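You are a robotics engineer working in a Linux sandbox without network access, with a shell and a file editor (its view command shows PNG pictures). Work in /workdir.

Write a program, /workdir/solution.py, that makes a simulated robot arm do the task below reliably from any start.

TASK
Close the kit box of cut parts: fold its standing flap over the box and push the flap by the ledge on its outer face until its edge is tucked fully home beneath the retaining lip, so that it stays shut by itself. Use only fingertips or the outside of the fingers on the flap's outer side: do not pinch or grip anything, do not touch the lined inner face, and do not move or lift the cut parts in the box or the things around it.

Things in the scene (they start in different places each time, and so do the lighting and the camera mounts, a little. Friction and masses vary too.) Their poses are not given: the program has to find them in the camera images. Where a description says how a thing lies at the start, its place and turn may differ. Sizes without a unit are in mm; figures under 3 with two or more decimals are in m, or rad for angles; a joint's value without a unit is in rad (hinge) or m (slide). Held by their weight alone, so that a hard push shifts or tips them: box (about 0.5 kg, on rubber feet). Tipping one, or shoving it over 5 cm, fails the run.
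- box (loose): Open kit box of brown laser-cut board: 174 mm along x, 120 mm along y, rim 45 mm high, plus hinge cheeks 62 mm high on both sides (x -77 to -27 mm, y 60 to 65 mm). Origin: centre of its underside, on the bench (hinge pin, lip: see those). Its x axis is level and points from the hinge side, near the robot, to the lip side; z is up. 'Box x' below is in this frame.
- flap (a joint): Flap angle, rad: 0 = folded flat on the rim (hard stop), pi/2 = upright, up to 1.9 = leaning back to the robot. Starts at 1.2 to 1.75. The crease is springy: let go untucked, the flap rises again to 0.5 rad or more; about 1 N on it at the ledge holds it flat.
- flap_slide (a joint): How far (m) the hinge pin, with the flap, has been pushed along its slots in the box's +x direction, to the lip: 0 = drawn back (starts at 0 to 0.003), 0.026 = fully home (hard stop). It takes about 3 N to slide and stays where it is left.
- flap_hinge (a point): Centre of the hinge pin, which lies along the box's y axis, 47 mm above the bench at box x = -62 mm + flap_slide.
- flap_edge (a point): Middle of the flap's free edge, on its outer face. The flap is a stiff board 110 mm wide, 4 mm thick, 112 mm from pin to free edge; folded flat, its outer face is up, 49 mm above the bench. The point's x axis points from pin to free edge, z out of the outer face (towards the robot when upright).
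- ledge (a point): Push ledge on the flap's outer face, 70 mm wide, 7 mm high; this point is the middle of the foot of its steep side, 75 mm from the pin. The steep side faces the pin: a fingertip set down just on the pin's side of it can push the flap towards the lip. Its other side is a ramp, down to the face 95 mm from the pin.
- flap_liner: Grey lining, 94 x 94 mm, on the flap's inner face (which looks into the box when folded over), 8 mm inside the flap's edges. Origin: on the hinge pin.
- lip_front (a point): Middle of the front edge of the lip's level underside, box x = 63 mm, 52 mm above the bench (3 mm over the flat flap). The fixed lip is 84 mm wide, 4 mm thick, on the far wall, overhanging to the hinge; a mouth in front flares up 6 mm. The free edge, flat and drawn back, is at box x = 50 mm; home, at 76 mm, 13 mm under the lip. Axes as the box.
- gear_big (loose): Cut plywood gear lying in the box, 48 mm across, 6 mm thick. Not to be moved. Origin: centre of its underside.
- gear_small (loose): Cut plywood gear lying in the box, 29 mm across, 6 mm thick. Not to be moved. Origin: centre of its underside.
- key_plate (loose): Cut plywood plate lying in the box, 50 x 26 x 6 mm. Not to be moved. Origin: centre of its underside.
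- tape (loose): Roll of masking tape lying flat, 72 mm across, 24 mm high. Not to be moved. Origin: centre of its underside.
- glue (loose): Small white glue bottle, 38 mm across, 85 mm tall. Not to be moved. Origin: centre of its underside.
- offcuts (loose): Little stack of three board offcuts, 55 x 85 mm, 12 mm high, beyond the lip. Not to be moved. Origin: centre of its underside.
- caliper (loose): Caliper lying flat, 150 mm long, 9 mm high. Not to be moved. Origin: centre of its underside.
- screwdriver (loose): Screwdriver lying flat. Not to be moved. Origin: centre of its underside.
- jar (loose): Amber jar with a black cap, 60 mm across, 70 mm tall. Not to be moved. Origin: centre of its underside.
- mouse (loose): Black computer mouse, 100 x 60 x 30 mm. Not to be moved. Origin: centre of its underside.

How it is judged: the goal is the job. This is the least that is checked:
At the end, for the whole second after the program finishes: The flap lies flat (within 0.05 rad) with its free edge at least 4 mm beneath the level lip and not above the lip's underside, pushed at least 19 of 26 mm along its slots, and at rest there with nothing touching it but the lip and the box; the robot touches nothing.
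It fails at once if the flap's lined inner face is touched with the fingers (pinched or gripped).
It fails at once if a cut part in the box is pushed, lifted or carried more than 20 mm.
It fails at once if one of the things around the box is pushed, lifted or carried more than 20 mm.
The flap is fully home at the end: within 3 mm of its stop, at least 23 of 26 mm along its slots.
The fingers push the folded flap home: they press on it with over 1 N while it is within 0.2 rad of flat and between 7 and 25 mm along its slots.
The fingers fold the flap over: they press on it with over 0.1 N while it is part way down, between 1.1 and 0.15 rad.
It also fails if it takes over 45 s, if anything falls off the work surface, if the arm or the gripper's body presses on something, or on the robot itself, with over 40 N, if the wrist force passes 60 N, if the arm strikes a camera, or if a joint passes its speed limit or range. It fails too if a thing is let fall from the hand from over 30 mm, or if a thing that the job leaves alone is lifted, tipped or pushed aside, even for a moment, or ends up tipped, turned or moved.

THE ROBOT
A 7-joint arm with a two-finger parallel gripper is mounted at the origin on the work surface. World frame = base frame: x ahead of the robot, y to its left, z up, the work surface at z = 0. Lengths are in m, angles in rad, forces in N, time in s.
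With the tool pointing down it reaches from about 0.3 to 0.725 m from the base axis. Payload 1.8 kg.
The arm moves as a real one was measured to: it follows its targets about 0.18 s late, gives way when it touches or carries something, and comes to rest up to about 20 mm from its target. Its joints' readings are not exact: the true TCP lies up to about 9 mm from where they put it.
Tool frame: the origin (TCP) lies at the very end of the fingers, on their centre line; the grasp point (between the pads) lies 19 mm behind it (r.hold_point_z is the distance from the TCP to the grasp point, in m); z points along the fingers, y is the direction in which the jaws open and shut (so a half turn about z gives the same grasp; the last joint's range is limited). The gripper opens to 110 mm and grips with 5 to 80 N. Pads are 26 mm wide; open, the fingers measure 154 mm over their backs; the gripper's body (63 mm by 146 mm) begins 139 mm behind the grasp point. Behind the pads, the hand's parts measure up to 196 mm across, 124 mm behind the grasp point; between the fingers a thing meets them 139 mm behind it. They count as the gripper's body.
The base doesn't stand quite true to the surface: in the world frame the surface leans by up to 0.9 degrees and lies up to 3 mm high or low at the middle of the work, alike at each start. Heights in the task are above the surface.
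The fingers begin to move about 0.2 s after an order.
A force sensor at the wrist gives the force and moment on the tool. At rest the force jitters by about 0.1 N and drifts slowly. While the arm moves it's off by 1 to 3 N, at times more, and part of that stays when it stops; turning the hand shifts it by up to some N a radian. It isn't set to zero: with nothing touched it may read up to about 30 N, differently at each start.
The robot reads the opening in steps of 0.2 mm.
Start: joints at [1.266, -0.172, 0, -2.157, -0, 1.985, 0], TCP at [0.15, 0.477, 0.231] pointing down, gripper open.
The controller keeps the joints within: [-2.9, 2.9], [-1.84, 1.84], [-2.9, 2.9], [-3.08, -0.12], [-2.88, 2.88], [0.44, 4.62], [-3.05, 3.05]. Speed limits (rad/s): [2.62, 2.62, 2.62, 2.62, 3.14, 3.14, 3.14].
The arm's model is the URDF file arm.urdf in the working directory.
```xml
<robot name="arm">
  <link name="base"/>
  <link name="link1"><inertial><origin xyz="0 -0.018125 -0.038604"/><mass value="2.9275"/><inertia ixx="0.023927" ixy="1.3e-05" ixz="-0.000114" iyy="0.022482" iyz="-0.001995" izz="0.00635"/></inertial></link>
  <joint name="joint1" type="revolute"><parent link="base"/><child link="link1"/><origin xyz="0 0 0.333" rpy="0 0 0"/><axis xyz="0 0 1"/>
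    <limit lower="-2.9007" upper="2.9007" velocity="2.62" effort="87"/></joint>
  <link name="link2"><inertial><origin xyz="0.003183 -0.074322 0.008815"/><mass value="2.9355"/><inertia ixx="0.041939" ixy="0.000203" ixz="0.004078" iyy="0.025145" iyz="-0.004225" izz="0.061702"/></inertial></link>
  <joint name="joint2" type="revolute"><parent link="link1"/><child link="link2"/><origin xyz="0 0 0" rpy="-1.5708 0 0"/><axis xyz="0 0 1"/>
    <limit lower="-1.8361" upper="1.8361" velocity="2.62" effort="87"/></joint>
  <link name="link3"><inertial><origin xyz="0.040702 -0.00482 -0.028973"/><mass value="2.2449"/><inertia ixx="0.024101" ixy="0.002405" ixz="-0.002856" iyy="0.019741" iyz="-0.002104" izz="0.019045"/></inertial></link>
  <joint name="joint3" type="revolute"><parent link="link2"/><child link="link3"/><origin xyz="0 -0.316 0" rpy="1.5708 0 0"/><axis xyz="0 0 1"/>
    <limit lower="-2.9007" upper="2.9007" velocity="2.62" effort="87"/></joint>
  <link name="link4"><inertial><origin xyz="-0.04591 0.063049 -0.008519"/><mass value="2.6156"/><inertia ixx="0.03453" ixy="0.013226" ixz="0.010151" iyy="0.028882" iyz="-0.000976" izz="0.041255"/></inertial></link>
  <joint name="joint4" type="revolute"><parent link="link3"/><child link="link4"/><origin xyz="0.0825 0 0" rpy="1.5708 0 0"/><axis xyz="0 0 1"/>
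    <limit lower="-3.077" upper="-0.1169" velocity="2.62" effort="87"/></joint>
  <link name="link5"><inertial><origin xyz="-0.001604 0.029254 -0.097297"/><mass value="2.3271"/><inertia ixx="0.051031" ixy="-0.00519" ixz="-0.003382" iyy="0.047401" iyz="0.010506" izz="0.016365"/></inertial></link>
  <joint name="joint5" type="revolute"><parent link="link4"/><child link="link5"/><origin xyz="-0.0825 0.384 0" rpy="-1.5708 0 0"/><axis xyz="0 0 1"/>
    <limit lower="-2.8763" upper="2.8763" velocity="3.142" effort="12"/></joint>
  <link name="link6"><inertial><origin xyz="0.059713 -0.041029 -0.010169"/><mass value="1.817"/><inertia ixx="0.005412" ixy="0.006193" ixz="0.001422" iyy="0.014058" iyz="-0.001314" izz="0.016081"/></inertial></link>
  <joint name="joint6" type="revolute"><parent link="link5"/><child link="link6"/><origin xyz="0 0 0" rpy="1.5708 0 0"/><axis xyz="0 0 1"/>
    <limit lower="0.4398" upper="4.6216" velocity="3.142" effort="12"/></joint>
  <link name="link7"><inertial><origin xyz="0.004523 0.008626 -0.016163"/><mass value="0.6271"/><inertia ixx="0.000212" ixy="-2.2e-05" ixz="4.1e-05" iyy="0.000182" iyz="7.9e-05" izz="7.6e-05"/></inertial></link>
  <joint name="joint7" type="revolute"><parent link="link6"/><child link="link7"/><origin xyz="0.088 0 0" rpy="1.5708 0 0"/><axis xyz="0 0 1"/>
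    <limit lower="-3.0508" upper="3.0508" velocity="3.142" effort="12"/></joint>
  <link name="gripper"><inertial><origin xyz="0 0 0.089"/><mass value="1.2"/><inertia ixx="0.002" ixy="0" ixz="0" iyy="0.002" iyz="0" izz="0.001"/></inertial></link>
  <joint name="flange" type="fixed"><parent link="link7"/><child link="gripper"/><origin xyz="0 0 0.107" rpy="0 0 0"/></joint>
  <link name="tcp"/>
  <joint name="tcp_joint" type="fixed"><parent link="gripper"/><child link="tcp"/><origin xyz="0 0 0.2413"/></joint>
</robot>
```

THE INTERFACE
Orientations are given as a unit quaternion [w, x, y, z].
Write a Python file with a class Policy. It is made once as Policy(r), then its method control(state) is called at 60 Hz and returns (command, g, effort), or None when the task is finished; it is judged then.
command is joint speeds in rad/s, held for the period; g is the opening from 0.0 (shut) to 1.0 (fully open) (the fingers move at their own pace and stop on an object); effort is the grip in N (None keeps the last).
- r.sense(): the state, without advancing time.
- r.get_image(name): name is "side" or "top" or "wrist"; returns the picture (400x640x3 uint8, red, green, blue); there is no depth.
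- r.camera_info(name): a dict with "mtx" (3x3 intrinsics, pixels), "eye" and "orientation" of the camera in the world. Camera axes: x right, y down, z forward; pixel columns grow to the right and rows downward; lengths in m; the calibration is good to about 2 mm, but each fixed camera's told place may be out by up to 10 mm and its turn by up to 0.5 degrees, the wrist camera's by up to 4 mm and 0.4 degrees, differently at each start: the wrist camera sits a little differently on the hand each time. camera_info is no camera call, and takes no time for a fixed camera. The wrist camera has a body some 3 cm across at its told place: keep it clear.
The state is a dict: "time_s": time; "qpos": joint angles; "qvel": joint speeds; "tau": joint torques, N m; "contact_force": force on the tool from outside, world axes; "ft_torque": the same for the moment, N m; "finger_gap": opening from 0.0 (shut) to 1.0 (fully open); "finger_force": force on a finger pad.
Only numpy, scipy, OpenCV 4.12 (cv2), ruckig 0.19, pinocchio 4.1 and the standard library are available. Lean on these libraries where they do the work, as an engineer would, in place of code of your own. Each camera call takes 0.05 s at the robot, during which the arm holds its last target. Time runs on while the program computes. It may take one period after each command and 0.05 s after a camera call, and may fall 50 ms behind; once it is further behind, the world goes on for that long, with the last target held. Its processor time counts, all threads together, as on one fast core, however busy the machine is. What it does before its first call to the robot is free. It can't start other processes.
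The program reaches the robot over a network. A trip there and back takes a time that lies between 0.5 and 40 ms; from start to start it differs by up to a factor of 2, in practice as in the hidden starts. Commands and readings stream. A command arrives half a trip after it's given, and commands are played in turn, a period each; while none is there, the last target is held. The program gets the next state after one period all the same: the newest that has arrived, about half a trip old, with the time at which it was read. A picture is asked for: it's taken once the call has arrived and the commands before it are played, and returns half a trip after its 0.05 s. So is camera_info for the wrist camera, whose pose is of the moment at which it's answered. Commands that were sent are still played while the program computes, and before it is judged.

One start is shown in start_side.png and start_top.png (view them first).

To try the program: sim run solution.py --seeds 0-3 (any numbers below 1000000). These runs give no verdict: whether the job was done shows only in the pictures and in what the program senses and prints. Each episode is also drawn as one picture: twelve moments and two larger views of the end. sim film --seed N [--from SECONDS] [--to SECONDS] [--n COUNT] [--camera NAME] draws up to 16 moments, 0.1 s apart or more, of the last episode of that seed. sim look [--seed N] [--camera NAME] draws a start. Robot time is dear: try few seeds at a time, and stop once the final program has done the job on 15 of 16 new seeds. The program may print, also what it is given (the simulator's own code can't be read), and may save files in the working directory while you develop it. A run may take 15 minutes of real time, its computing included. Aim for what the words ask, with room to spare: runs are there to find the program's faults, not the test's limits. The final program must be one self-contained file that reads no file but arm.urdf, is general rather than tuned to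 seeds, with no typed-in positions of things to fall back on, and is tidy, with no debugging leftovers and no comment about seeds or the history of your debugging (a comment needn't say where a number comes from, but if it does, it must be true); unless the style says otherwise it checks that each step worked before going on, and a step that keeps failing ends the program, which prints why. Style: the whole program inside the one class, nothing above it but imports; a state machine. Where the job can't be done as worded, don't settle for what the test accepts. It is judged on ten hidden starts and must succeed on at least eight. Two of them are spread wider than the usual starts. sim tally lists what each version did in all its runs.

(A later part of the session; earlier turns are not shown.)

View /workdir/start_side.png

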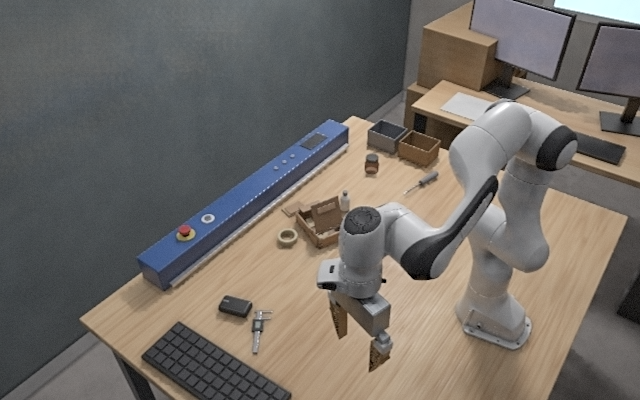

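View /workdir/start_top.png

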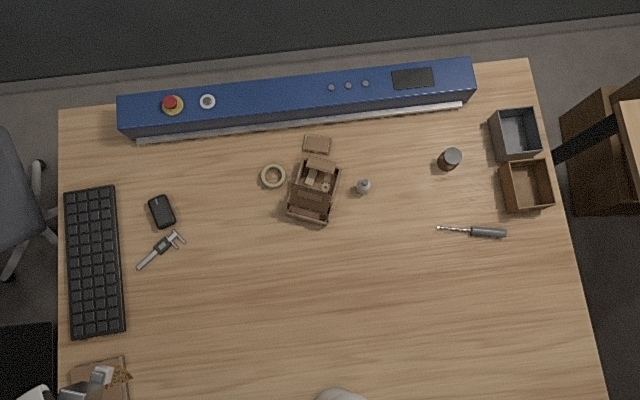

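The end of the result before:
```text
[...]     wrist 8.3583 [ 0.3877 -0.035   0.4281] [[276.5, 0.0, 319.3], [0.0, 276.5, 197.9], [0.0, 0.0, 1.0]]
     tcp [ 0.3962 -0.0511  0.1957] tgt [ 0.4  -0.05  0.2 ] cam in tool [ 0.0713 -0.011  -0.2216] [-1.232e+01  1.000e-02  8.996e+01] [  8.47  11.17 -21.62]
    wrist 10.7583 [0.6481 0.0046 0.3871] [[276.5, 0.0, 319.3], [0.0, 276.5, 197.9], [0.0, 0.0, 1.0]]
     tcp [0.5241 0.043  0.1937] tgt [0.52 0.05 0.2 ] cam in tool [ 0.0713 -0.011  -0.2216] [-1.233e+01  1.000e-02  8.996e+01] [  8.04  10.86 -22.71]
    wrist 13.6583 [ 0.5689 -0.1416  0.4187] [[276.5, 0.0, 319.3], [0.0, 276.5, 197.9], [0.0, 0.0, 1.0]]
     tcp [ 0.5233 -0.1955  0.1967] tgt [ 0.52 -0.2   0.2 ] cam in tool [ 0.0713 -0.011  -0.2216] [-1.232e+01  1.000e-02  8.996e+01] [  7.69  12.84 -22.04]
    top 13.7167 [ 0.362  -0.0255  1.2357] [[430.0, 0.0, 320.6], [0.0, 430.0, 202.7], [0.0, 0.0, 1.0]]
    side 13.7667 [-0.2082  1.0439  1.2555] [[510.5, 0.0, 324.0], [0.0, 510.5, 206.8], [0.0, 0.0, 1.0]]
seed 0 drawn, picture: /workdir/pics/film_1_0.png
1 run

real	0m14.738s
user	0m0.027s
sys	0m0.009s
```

```bash
cd /workdir; python3 -c "
import cv2,numpy as np,pickle
sh,log=pickle.load(open('data/explore.pkl','rb'))
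ims=[s[1][:,:,::-1] for s in sh]
cv2.imwrite('pics/m.png',np.vstack([np.hstack(ims[3:6]),np.hstack(ims[6:9])]))
cv2.imwrite('pics/m2.png',np.vstack([np.hstack([cv2.resize(ims[i][50:300,150:490],None,fx=2.8,fy=2.8,interpolation=cv2.INTER_CUBIC) for i in p]) for p in ((4,5),(6,7))]))
"
```

View /workdir/pics/m.png

View /workdir/pics/film_1_0.png

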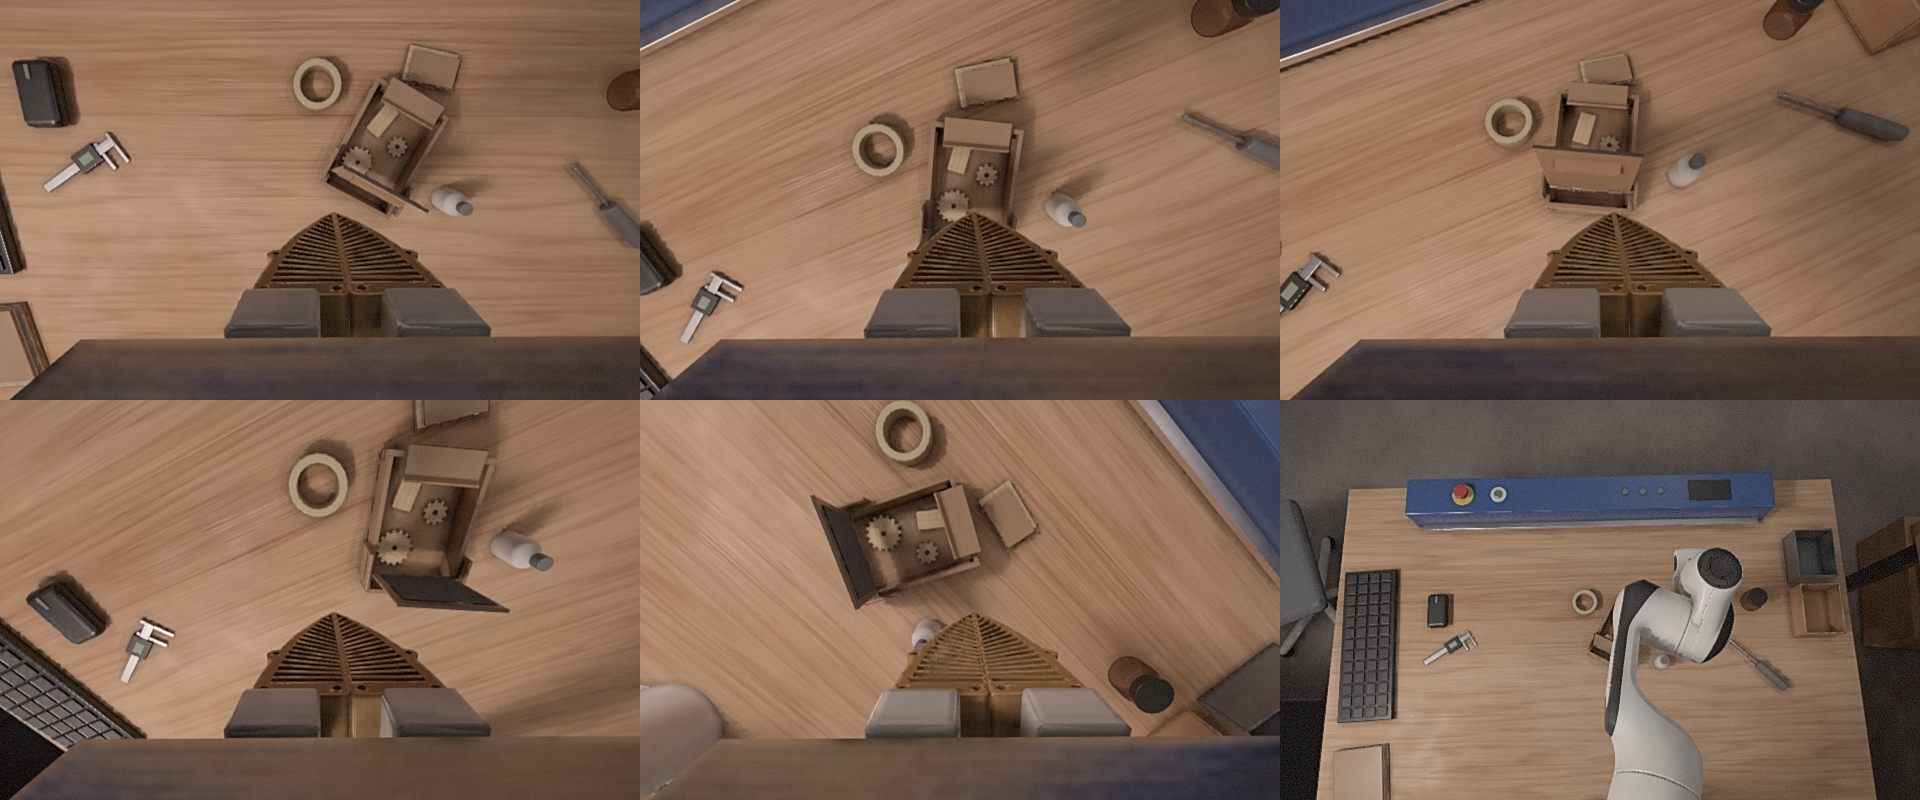

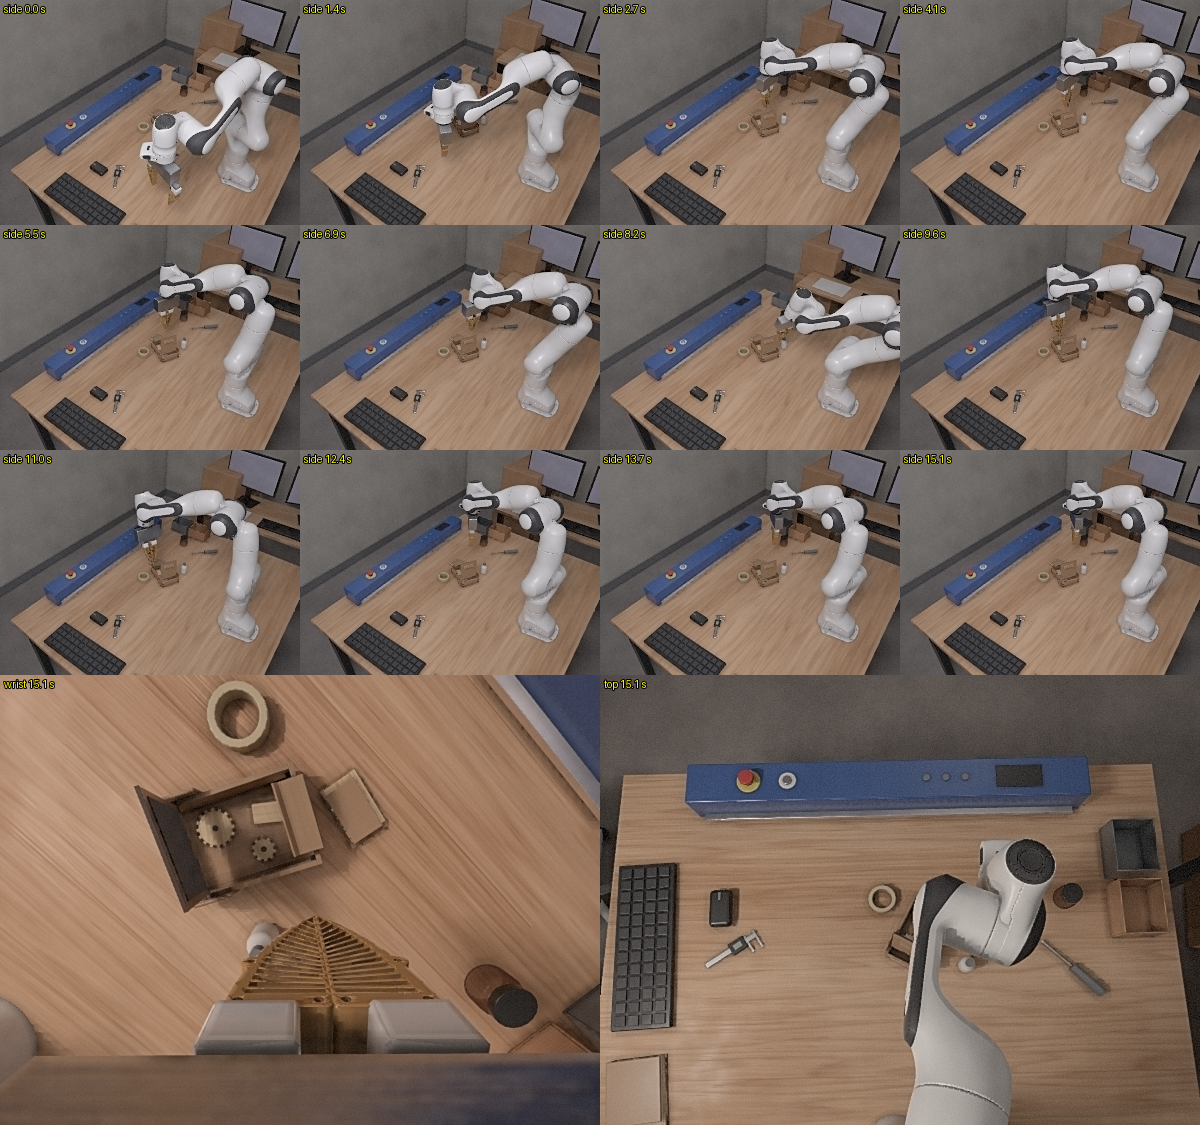

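```bash
cd /workdir; python3 -c "
import cv2,numpy as np,pickle
sh,log=pickle.load(open('data/explore.pkl','rb'))
ims=[s[1][:,:,::-1] for s in sh]
def c(i,x,y): return cv2.resize(ims[i][y:y+190,x:x+200],None,fx=4.5,fy=4.5,interpolation=cv2.INTER_CUBIC)
cv2.imwrite('pics/m2.png',np.vstack([np.hstack([c(4,240,70),c(5,220,50)]),np.hstack([c(6,330,30),c(7,160,50)])]))
"
```

View /workdir/pics/m2.png

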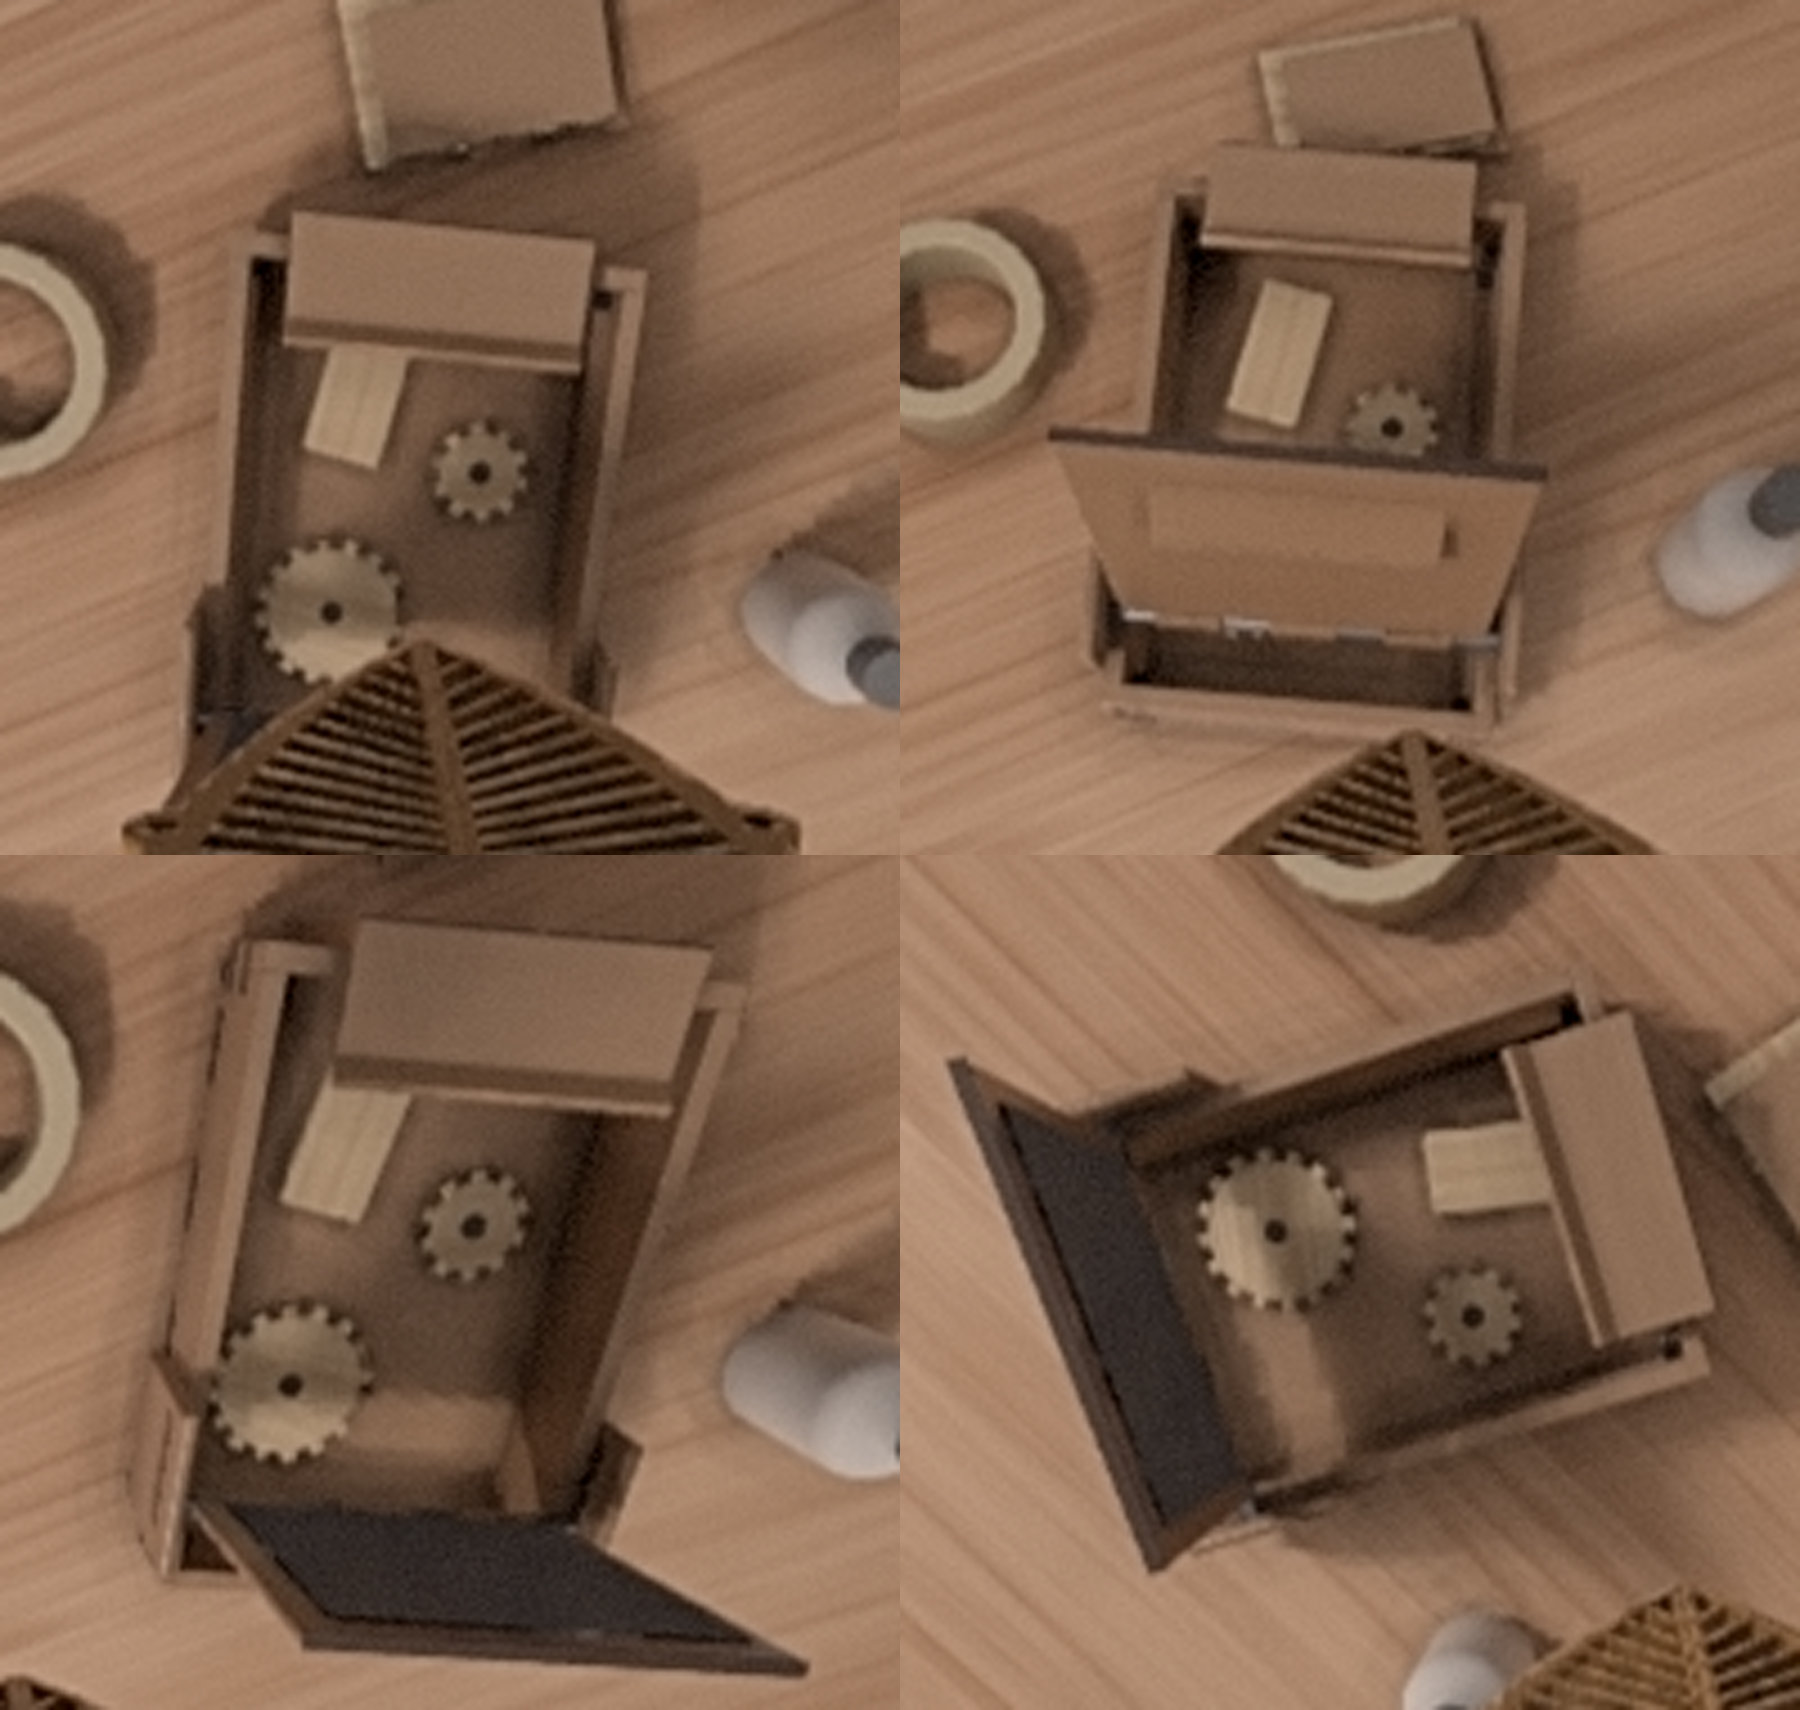

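```bash
cd /workdir; cat > dev/util.py <<'E'
import cv2,numpy as np,pickle
from scipy.spatial.transform import Rotation as Rot
def cam(ci): return np.array(ci['mtx']),Rot.from_quat(np.roll(ci['orientation'],-1)).as_matrix(),np.array(ci['eye'])
def proj(ci,P):
    K,R,e=cam(ci); c=(P-e)@R; return c[...,:2]/c[...,2:]*K[0,0]+K[:2,2]
def back(ci,uv,z):
    K,R,e=cam(ci); d=R@np.r_[(np.array(uv)-K[:2,2])/K[0,0],1]; return e+d*(z-e[2])/d[2]
def rect(im,ci,x,y,yaw,z,s=4,grid=True):
    u=np.arange(-110*s,110*s)/s/1000; v=np.arange(-80*s,80*s)/s/1000
    X,Y=np.meshgrid(u,-v); c,sn=np.cos(yaw),np.sin(yaw)
    p=proj(ci,np.dstack([x+c*X-sn*Y,y+sn*X+c*Y,X*0+z])).astype(np.float32)
    o=cv2.remap(np.ascontiguousarray(im[:,:,::-1]),p[...,0],p[...,1],cv2.INTER_CUBIC)
    if grid:
        for a in range(-100,101,10):
            for b in range(-70,71,10): cv2.circle(o,((a+110)*s,(b+80)*s),2 if a%50==0 and b%50==0 else 1,(255,255,0),-1)
    return o
E
cat > dev/a.py <<'E'
from util import *
sh,log=pickle.load(open('../data/explore.pkl','rb'))
ci=sh[4][2]
a=back(ci,(240+232/4.5-.4,70+232/4.5-.4),.045); b=back(ci,(240+645/4.5-.4,70+270/4.5-.4),.045)
print(a,b,np.linalg.norm(a-b)); d=(a-b); yaw=np.arctan2(d[1],d[0])-np.pi/2; c=(a+b)/2-.087*np.array([np.cos(yaw),np.sin(yaw),0]); print(c,yaw)
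o=[rect(sh[i][1],sh[i][2],c[0],c[1],yaw,.045) for i in (3,4,5,6,7,0)]
cv2.imwrite('../pics/m.png',np.vstack([np.hstack(o[:2]),np.hstack(o[2:4]),np.hstack(o[4:])]))
for st,q in log[::12]: print(round(st['time_s'],2),((st['qpos']-q)*1000).round(0),st['contact_force'].round(1))
E
cd dev; python3 a.py
```

View /workdir/pics/m.png

```text
[ 0.61555691 -0.06941484  0.045     ] [ 0.56015679 -0.17647048  0.045     ] 0.12054079340063704
[ 0.51058973 -0.08295777  0.045     ] -0.47754073137138464
0.0 [0. 0. 0. 0. 0. 0. 0.] [  6.9  13.2 -22.1]
0.37 [ 6.  1. -0.  1.  0.  0. -0.] [  6.8  13.1 -22.1]
0.57 [36.  5. -0.  4. -0.  2. -0.] [  6.1  14.  -23.1]
0.77 [81. 15. -0. 11. -0.  5. -0.] [  3.7  13.3 -20.5]
0.97 [124.  32.  -1.  22.   0.   9.  -0.] [  4.2  12.9 -23.6]
1.17 [159.  50.  -4.  34.  -0.  15.  -0.] [  7.6  13.8 -23.5]
1.37 [181.  59.  -7.  40.  -0.  23.  -0.] [  7.4  17.3 -23.8]
1.57 [185.  62. -10.  42.   0.  26.  -0.] [  7.   13.7 -22. ]
1.77 [171.  60. -12.  41.   0.  25.  -1.] [  8.   15.9 -23.6]
1.97 [142.  55. -12.  36.   0.  24.  -1.] [ 10.6  10.1 -22.6]
2.17 [102.  46. -12.  30.   0.  22.  -1.] [  7.7  11.2 -23. ]
2.37 [ 60.  36. -12.  22.   0.  21.  -1.] [  7.6  11.  -22.7]
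2.57 [ 26.  28. -12.  15.   0.  20.  -1.] [  8.3  10.8 -21.7]
2.77 [ 13.  25. -12.  12.  -0.  20.  -1.] [  8.4  11.8 -22.6]
2.97 [ 12.  24. -12.  11.   0.  20.  -1.] [  8.3  11.9 -22.2]
3.17 [ 12.  24. -12.  11.   0.  20.  -1.] [  8.3  11.8 -22.5]
3.37 [ 12.  24. -12.  11.  -0.  20.  -1.] [  8.3  11.7 -22.3]
3.62 [ 13.  24. -12.  11.  -0.  19.  -1.] [  8.3  11.8 -22.3]
3.83 [ 19.  13. -12.   5.   0.  15. -12.] [  8.2  11.8 -22.3]
4.03 [ 35. -23. -12. -15.   0.  -2. -37.] [  7.9  13.  -21.9]
4.22 [ 47. -70. -12. -45.   0. -26. -59.] [  8.   11.  -21.5]
4.42 [ 51. -91. -12. -63.   0. -30. -70.] [  6.7  11.7 -22.4]
4.62 [ 44. -79. -12. -58.   0. -24. -65.] [  9.5  10.4 -22.3]
4.83 [ 30. -48. -12. -42.   0. -14. -46.] [  8.8  10.8 -23.4]
5.03 [ 16. -18. -12. -23.   0.  -6. -24.] [  8.7  10.5 -22.8]
5.22 [ 12.  -7. -12. -14.  -0.  -5. -13.] [  8.4  10.7 -22.1]
5.42 [ 12.  -6. -12. -12.   0.  -5. -11.] [  8.   11.  -22.2]
5.62 [ 12.  -6. -12. -12.  -0.  -5. -11.] [  8.   11.1 -22.2]
5.83 [ 12.  -6. -12. -12.   0.  -5. -10.] [  8.1  11.  -22.3]
6.09 [ 12.  -2. -12.  -7.   1.  -7. -12.] [  8.1  11.  -22.2]
6.29 [  4.  53. -12.  49.  16. -33. -28.] [  7.7  10.7 -22.2]
6.49 [-15. 165. -10. 163.  47. -78. -58.] [  8.4  10.7 -23.1]
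6.69 [ -28.  249.   -6.  247.   64. -111.  -77.] [ 11.7  10.7 -21.4]
6.89 [ -29.  263.   -3.  264.   66. -121.  -78.] [  8.7  10.5 -19.5]
7.09 [ -23.  211.   -2.  210.   55. -102.  -64.] [  7.   11.8 -20.1]
7.29 [-14. 122.  -2. 114.  36. -62. -42.] [  6.5  10.8 -22.4]
7.49 [ -7.  43.  -2.  33.  21. -29. -25.] [  7.4  11.6 -21.2]
7.69 [ -7.  17.  -2.  12.  19. -22. -23.] [  8.   11.4 -21.5]
7.89 [ -7.  17.  -2.  12.  19. -20. -23.] [  8.5  11.3 -21.5]
8.09 [ -7.  17.  -2.  12.  19. -19. -23.] [  8.5  11.3 -21.6]
8.29 [ -7.  17.  -2.  12.  19. -20. -23.] [  8.5  11.3 -21.7]
8.56 [ -8.  -3.  -2. -11.  12.  -5. -21.] [  8.5  11.3 -21.6]
8.76 [ -14. -109.   -2. -126.  -22.   73.  -10.] [  8.5  11.5 -22.3]
8.96 [ -22. -255.   -2. -272.  -76.  162.   12.] [  6.1   9.4 -22.5]
9.16 [ -21. -348.   -2. -354.  -99.  202.   36.] [  7.6  10.6 -20.8]
9.36 [ -16. -339.   -2. -344.  -93.  200.   41.] [  8.3  11.6 -20.3]
9.56 [ -10. -235.   -2. -253.  -68.  159.   35.] [  9.9  10.5 -22.2]
9.76 [  -2.  -96.   -2. -127.  -38.   96.   25.] [ 10.1  11.3 -22.9]
9.96 [  2. -11.  -2. -42. -22.  51.  19.] [  8.1  11.2 -23.9]
10.16 [  3.  -2.  -2. -22. -21.  36.  18.] [  7.8  11.7 -22.9]
10.36 [  3.  -2.  -2. -17. -21.  32.  18.] [  8.1  10.7 -22.6]
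10.56 [  3.  -2.  -2. -17. -21.  31.  18.] [  8.1  11.  -22.7]
10.82 [  3.  -2.  -2. -17. -21.  31.  18.] [  8.1  10.9 -22.7]
11.03 [ 10.   2.  -2. -12. -19.  24.  45.] [  8.2  10.8 -22.6]
11.22 [ 34.  14.  -2.   6. -11.   1. 118.] [  7.9  12.1 -22.9]
11.43 [ 57.  36.  -2.  37.   4. -41. 204.] [  7.9  10.3 -25.3]
11.62 [ 69.  59.  -2.  73.  23. -70. 270.] [  7.8  10.9 -21.4]
11.82 [ 72.  70.  -3.  88.  30. -80. 301.] [  5.8  10.9 -21.8]
12.03 [ 67.  70.  -4.  87.  30. -79. 289.] [  8.7  10.9 -23.1]
12.22 [ 53.  62.  -4.  76.  28. -68. 236.] [  8.2  11.5 -21. ]
12.43 [ 34.  49.  -4.  59.  23. -51. 156.] [  6.6  13.4 -22. ]
12.62 [ 15.  35.  -4.  41.  18. -33.  74.] [  7.   12.7 -22. ]
12.82 [  7.  27.  -4.  29.  15. -22.  25.] [  7.6  12.9 -22.2]
13.03 [  7.  25.  -4.  27.  15. -20.  15.] [  7.8  12.5 -22.1]
13.22 [  7.  25.  -4.  26.  15. -20.  14.] [  7.7  12.9 -22.1]
13.43 [  7.  25.  -4.  26.  15. -20.  14.] [  7.7  13.  -22. ]
```

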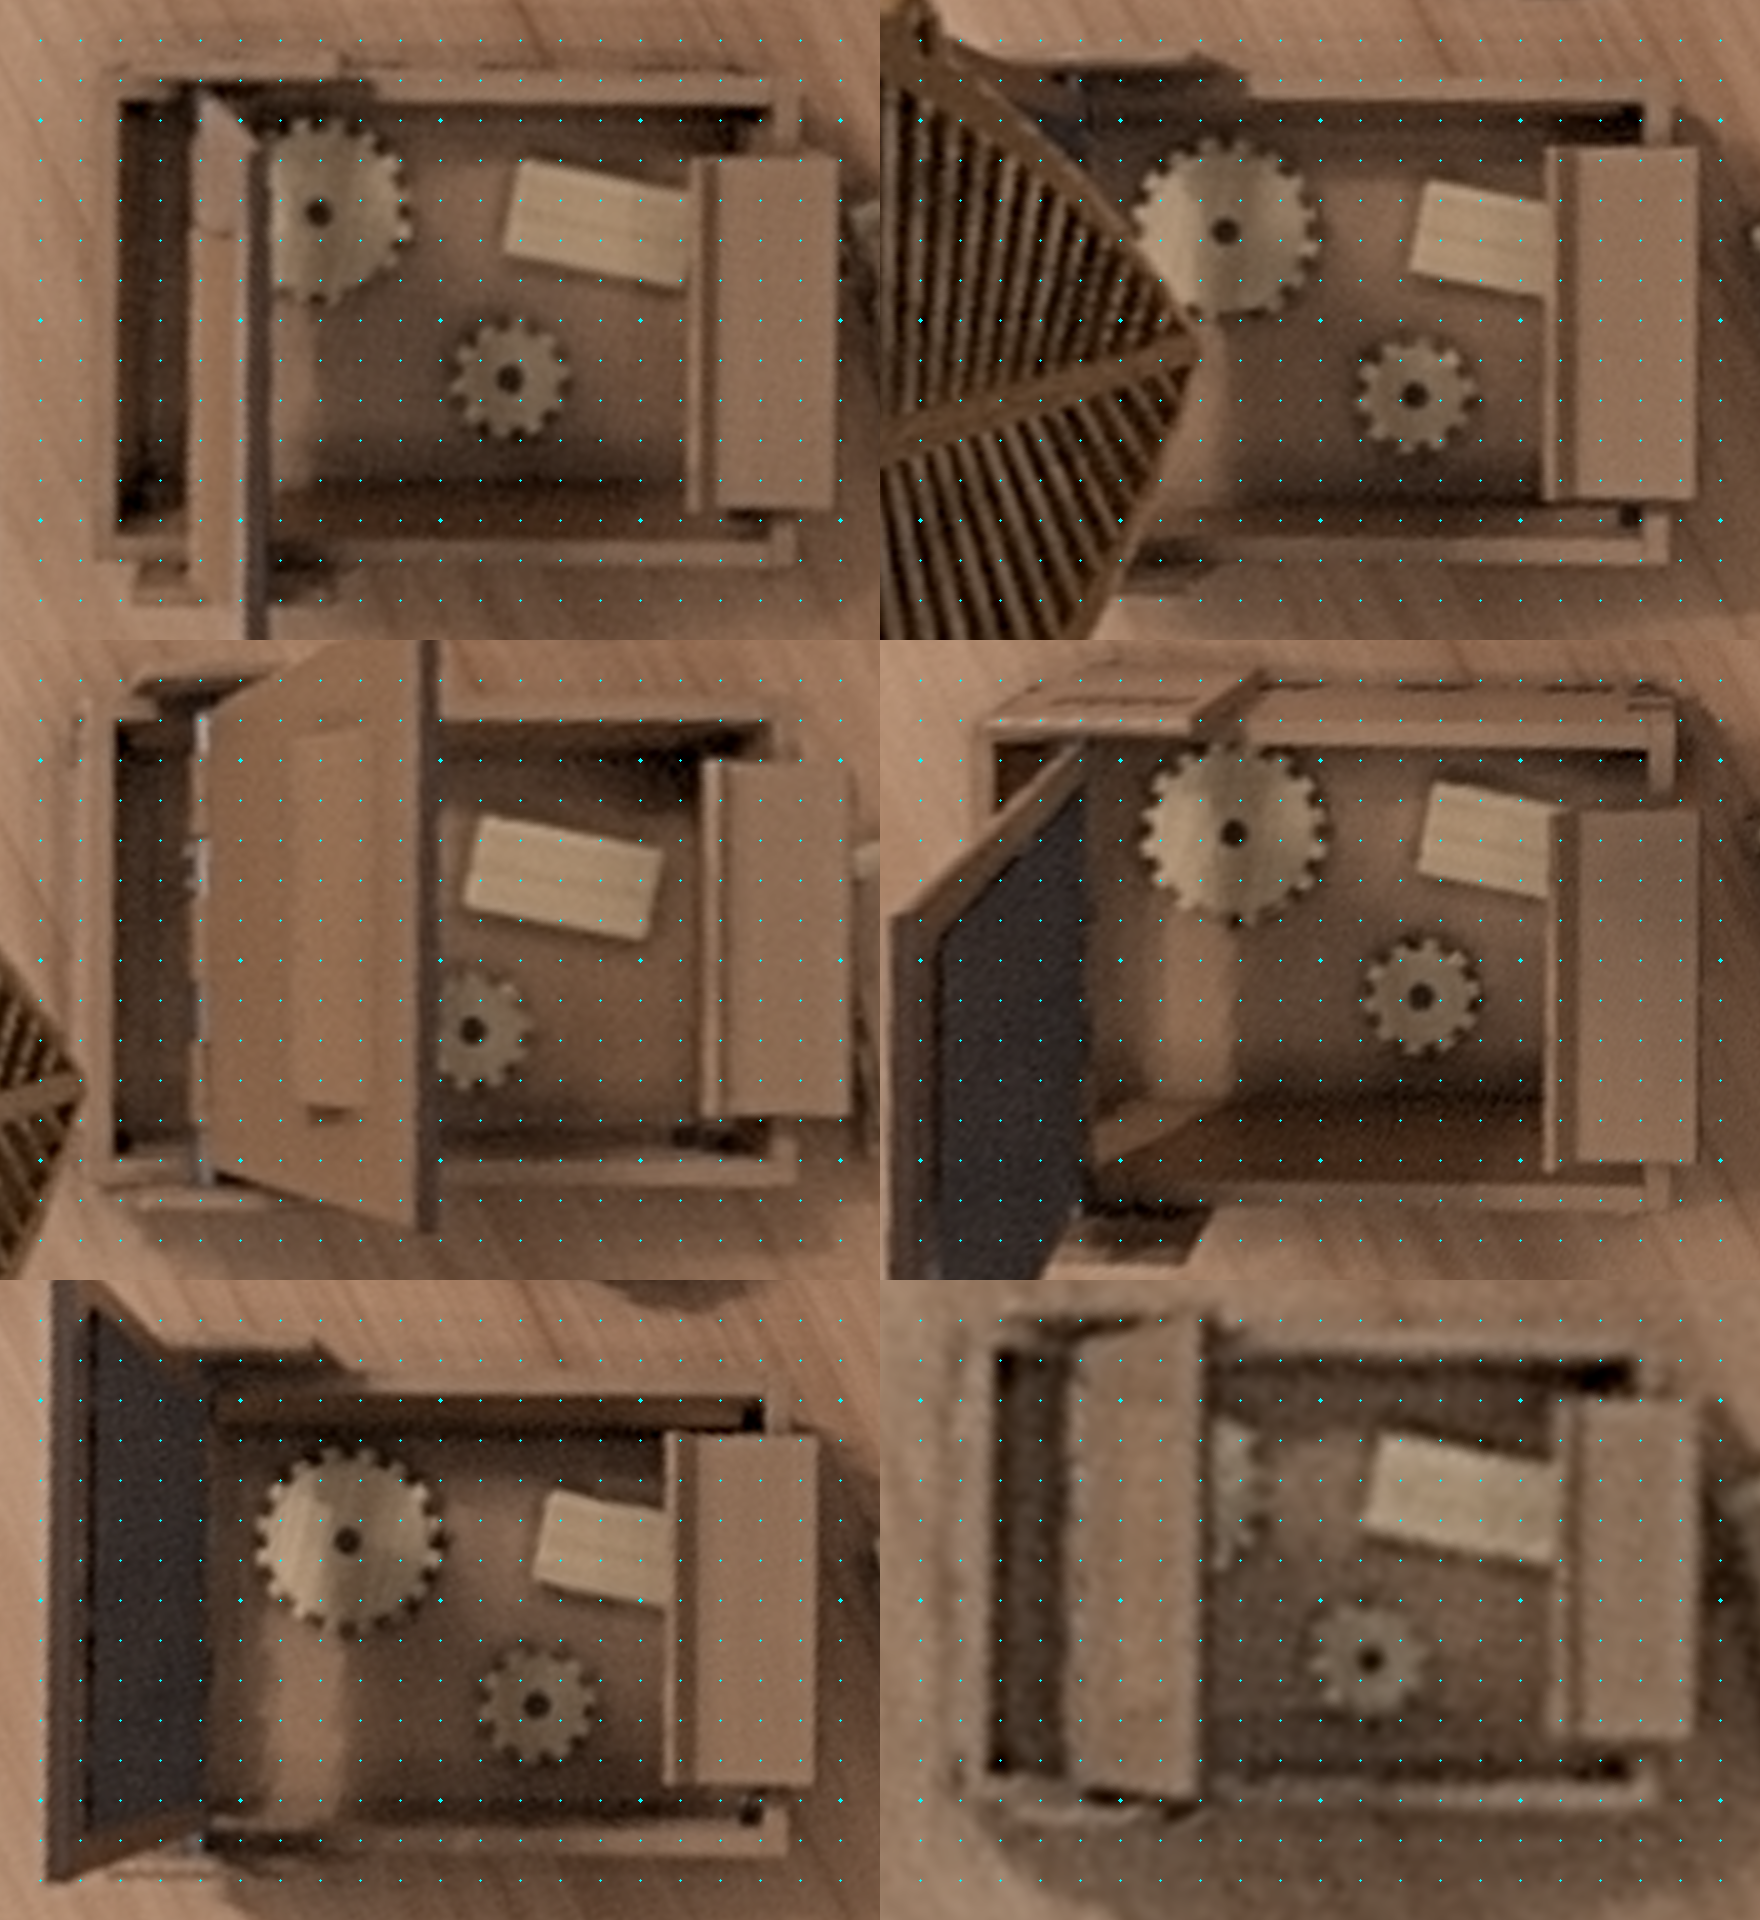

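```bash
cd /workdir/dev; cat > b.py <<'E'
from util import *
import pinocchio as pin
np.set_printoptions(precision=2,suppress=True,linewidth=160)
sh,log=pickle.load(open('../data/explore.pkl','rb'))
m=pin.buildModelFromUrdf('../arm.urdf'); d=m.createData(); f=m.getFrameId('tcp')
t=np.array([s['time_s'] for s,_ in log]); q=np.array([s['qpos'] for s,_ in log]); v=np.array([s['qvel'] for s,_ in log]); tau=np.array([s['tau'] for s,_ in log]); qt=np.array([x for _,x in log]); F=np.array([s['contact_force'] for s,_ in log])
print(np.diff(t)[:10]*1000)
g=np.array([pin.computeGeneralizedGravity(m,d,x).copy() for x in q])
from scipy.signal import savgol_filter as sg
a=sg(v,11,2,deriv=1,delta=1/60,axis=0)
for j in range(7):
  best=[]
  for dl in range(0,8):
    e=(np.roll(qt,dl,0)-q)[10:,j]; vv=v[10:,j]; k=np.abs(vv)>.02
    if k.sum()<20: continue
    A=np.c_[vv,np.sign(vv),a[10:,j],vv*0+1][k]; c,*_=np.linalg.lstsq(A,e[k],rcond=None); best.append((np.std(A@c-e[k])*1000,dl,c*1000))
  if best: print(j,min(best,key=lambda x:x[0]), best[0])
print((tau-g)[::20])
print(v[190:205]*1000); print((q[190:205]-q[190])*1000)
for lo,hi in ((0,.02),(.02,.05),(.05,.1),(.1,.2),(.2,.5),(.5,1),(1,3)):
    n=np.linalg.norm(v,axis=1); k=(n>lo)&(n<hi); print(lo,hi,k.sum(),(F-sg(F,61,1,axis=0))[k].std(0),np.diff(F,axis=0)[k[1:]].std(0))
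im=sh[2][1][:,:,::-1]; im2=sh[3][1][:,:,::-1]
cv2.imwrite('../pics/m.png',np.hstack([cv2.resize(im[195:345,380:560],None,fx=5,fy=5,interpolation=cv2.INTER_CUBIC),cv2.resize(sh[7][1][195:345,245:425,::-1],None,fx=5,fy=5,interpolation=cv2.INTER_CUBIC)]))
E
python3 b.py
```

View /workdir/pics/m.png

```text
[183.3  16.7  16.7  16.6  16.7  16.7  16.6  16.7  16.7  16.6]
0 (np.float64(3.475108627057943), 3, array([132.25,   7.15,   9.58,  -3.46])) (np.float64(3.5865702004227424), 0, array([179.9 ,   7.18,  17.16,  -3.96]))
1 (np.float64(4.673783570992855), 6, array([152.22,  17.9 ,  14.52,  -7.82])) (np.float64(8.328311158394332), 0, array([229.3 ,  24.54,  33.18,  -5.27]))
3 (np.float64(6.123073547470037), 7, array([128.14,  20.16,   6.17,  -1.76])) (np.float64(8.491425563296806), 0, array([229.93,  23.8 ,  26.66,  -0.18]))
4 (np.float64(2.5505697246795), 6, array([99.06, 15.71,  1.32,  2.3 ])) (np.float64(2.9905956903678708), 0, array([184.05,  18.04,  14.26,   2.99]))
5 (np.float64(8.481535615607962), 5, array([135.94,  17.33,  -1.81,  -5.2 ])) (np.float64(9.020591087686377), 0, array([216.89,  17.46,  10.72,  -5.11]))
6 (np.float64(3.3120876725392927), 5, array([114.95,  16.7 ,   3.73,  -1.15])) (np.float64(3.84772745021572), 0, array([193.95,  18.14,  16.64,  -1.79]))
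[[-0.2  -0.44 -0.24  0.21  0.    0.01  0.07]
 [-1.39 -0.54 -1.19  0.2  -0.05 -0.01  0.18]
 [-2.28 -1.52 -2.1   0.05 -0.21 -0.19  0.12]
 [-1.69 -3.03 -1.58 -0.08 -0.31 -0.59 -0.13]
 [-0.53 -2.85 -0.51 -0.24 -0.34 -0.94 -0.34]
 [ 0.37 -2.52  0.37 -0.22 -0.27 -0.9  -0.37]
 [ 0.73 -2.09  0.91 -0.05 -0.16 -0.83 -0.28]
 [ 0.44 -1.82  1.05  0.06 -0.04 -0.76 -0.1 ]
 [-0.59 -1.93  0.48  0.1  -0.03 -0.74  0.1 ]
 [-0.59 -1.96  0.48  0.1  -0.02 -0.74  0.1 ]
 [-0.59 -1.96  0.49  0.1  -0.03 -0.74  0.11]
 [-1.27 -1.24 -0.05  0.15 -0.01 -0.57  0.35]
 [-1.39  1.12 -0.27  1.61 -0.07  0.83  0.32]
 [-0.94 -0.08  0.01  1.55 -0.04  0.66  0.31]
 [-0.4  -1.31  0.5   1.77  0.05  0.65  0.3 ]
 [-0.75 -0.7   0.34  1.64  0.07  0.6   0.32]
 [-0.76 -0.52  0.34  1.55  0.08  0.57  0.33]
 [-0.76 -0.52  0.34  1.55  0.07  0.57  0.33]
 [-0.23 -2.28  0.72  0.71 -0.27  0.74  0.34]
 [ 1.15 -4.55  1.24 -0.55 -0.77  0.59  0.35]
 [ 0.33 -1.03  0.38 -0.67 -0.75  0.72  0.32]
 [ 0.4  -0.23  0.34  1.43 -0.69  1.05  0.3 ]
 [ 0.58 -0.87  0.38  0.96 -0.75  1.07  0.33]
 [ 0.58 -1.26  0.37  0.54 -0.76  1.    0.33]
 [ 0.59 -1.26  0.37  0.54 -0.76  1.01  0.32]
 [ 0.61 -0.11  0.27  2.67 -0.24  0.43  0.33]
 [ 0.97  2.09  0.46  3.2   1.13 -0.38 -0.17]
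 [ 0.78  2.    0.74 -0.34  0.97 -0.81 -0.33]
 [ 0.31 -3.36  0.56  0.95  0.96 -0.95 -0.32]
 [ 0.28 -2.5   0.58  1.8   1.13 -0.97 -0.32]
 [ 0.28 -1.09  0.59  1.23  1.14 -0.96 -0.33]
 [ 0.28 -1.12  0.59  1.29  1.14 -0.95 -0.34]
 [-0.9  -1.33 -0.3   1.25  0.93 -0.72 -0.36]
 [-2.66 -2.7  -1.97  0.58 -0.15  0.59 -0.38]
 [-1.32 -2.71 -1.14 -0.31 -0.7   0.4  -0.32]
 [-0.37 -2.33 -0.36 -0.14 -0.69  0.47 -0.25]
 [ 0.07 -2.06  0.12  0.02 -0.72  0.58 -0.22]
 [-0.33 -2.05  0.03  0.11 -0.78  0.66 -0.27]
 [-0.63 -2.24 -0.15  0.08 -0.83  0.68 -0.33]
 [-0.63 -2.25 -0.15  0.07 -0.84  0.68 -0.33]]
[[-0.33  0.89 -0.44  1.49 -1.6  -0.21  0.42]
 [ 0.3   1.06  0.21  1.67 -1.31 -1.17 -1.  ]
 [-2.5   1.21  1.04  1.68  1.46 -1.62 -0.45]
 [-2.44 -2.46 -1.15 -3.31 -2.37 -2.35  1.92]
 [-0.67 -0.08  0.69 -1.08  0.5  -0.24 -1.3 ]
 [ 3.09 -0.23 -1.9   0.71  2.06  0.35  1.37]
 [-0.15 -0.18 -0.35 -1.1  -1.73 -0.71  2.42]
 [-0.76  1.29 -0.76  1.36 -1.08  0.66  1.19]
 [ 1.89  0.45  0.95 -1.36  1.11 -1.72  0.34]
 [ 1.93 -2.5   0.81  1.48  0.34  2.88  0.46]
 [-1.31  0.46  2.31  0.17 -3.04  0.96  1.17]
 [ 0.57  2.02  0.16  0.86  1.47 -0.67 -1.58]
 [ 0.55 -0.77  1.24  1.04  0.26  1.57 -1.98]
 [ 1.16 -0.08 -0.37 -0.64 -1.15 -0.36 -1.08]
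 [-0.73  0.73 -0.86 -0.17  0.43  0.39 -0.18]]
[[ 0.    0.    0.    0.    0.    0.    0.  ]
 [-0.01  0.01  0.01 -0.   -0.04 -0.01 -0.01]
 [ 0.    0.   -0.01 -0.05 -0.02  0.    0.02]
 [-0.02  0.02 -0.04 -0.02  0.01  0.01 -0.  ]
 [-0.01  0.01  0.   -0.03 -0.01 -0.    0.01]
 [-0.03  0.02 -0.01 -0.   -0.01  0.01 -0.01]
 [-0.02  0.   -0.01 -0.03 -0.01  0.   -0.  ]
 [-0.01  0.01 -0.02 -0.03 -0.   -0.01  0.01]
 [-0.    0.01 -0.02 -0.01  0.02 -0.01  0.01]
 [-0.01  0.02 -0.02 -0.03 -0.01 -0.01  0.02]
 [-0.01  0.01  0.   -0.02 -0.    0.01 -0.  ]
 [-0.01  0.02  0.02 -0.01 -0.01  0.01  0.02]
 [-0.03  0.02 -0.01 -0.02 -0.02 -0.01  0.02]
 [-0.02  0.02  0.01 -0.01  0.02  0.02  0.  ]
 [-0.01  0.   -0.   -0.03 -0.02  0.02  0.02]]
0 0.02 266 [0.22 0.16 0.13] [0.09 0.1  0.09]
0.02 0.05 38 [0.38 0.23 0.32] [0.16 0.2  0.22]
0.05 0.1 37 [0.39 0.36 0.36] [0.33 0.26 0.28]
0.1 0.2 50 [0.54 0.49 0.51] [0.44 0.33 0.32]
0.2 0.5 107 [0.67 0.74 0.74] [0.55 0.52 0.58]
0.5 1 151 [1.06 1.06 0.96] [0.85 0.91 0.82]
1 3 142 [1.2  0.81 1.12] [0.82 0.77 0.8 ]
```

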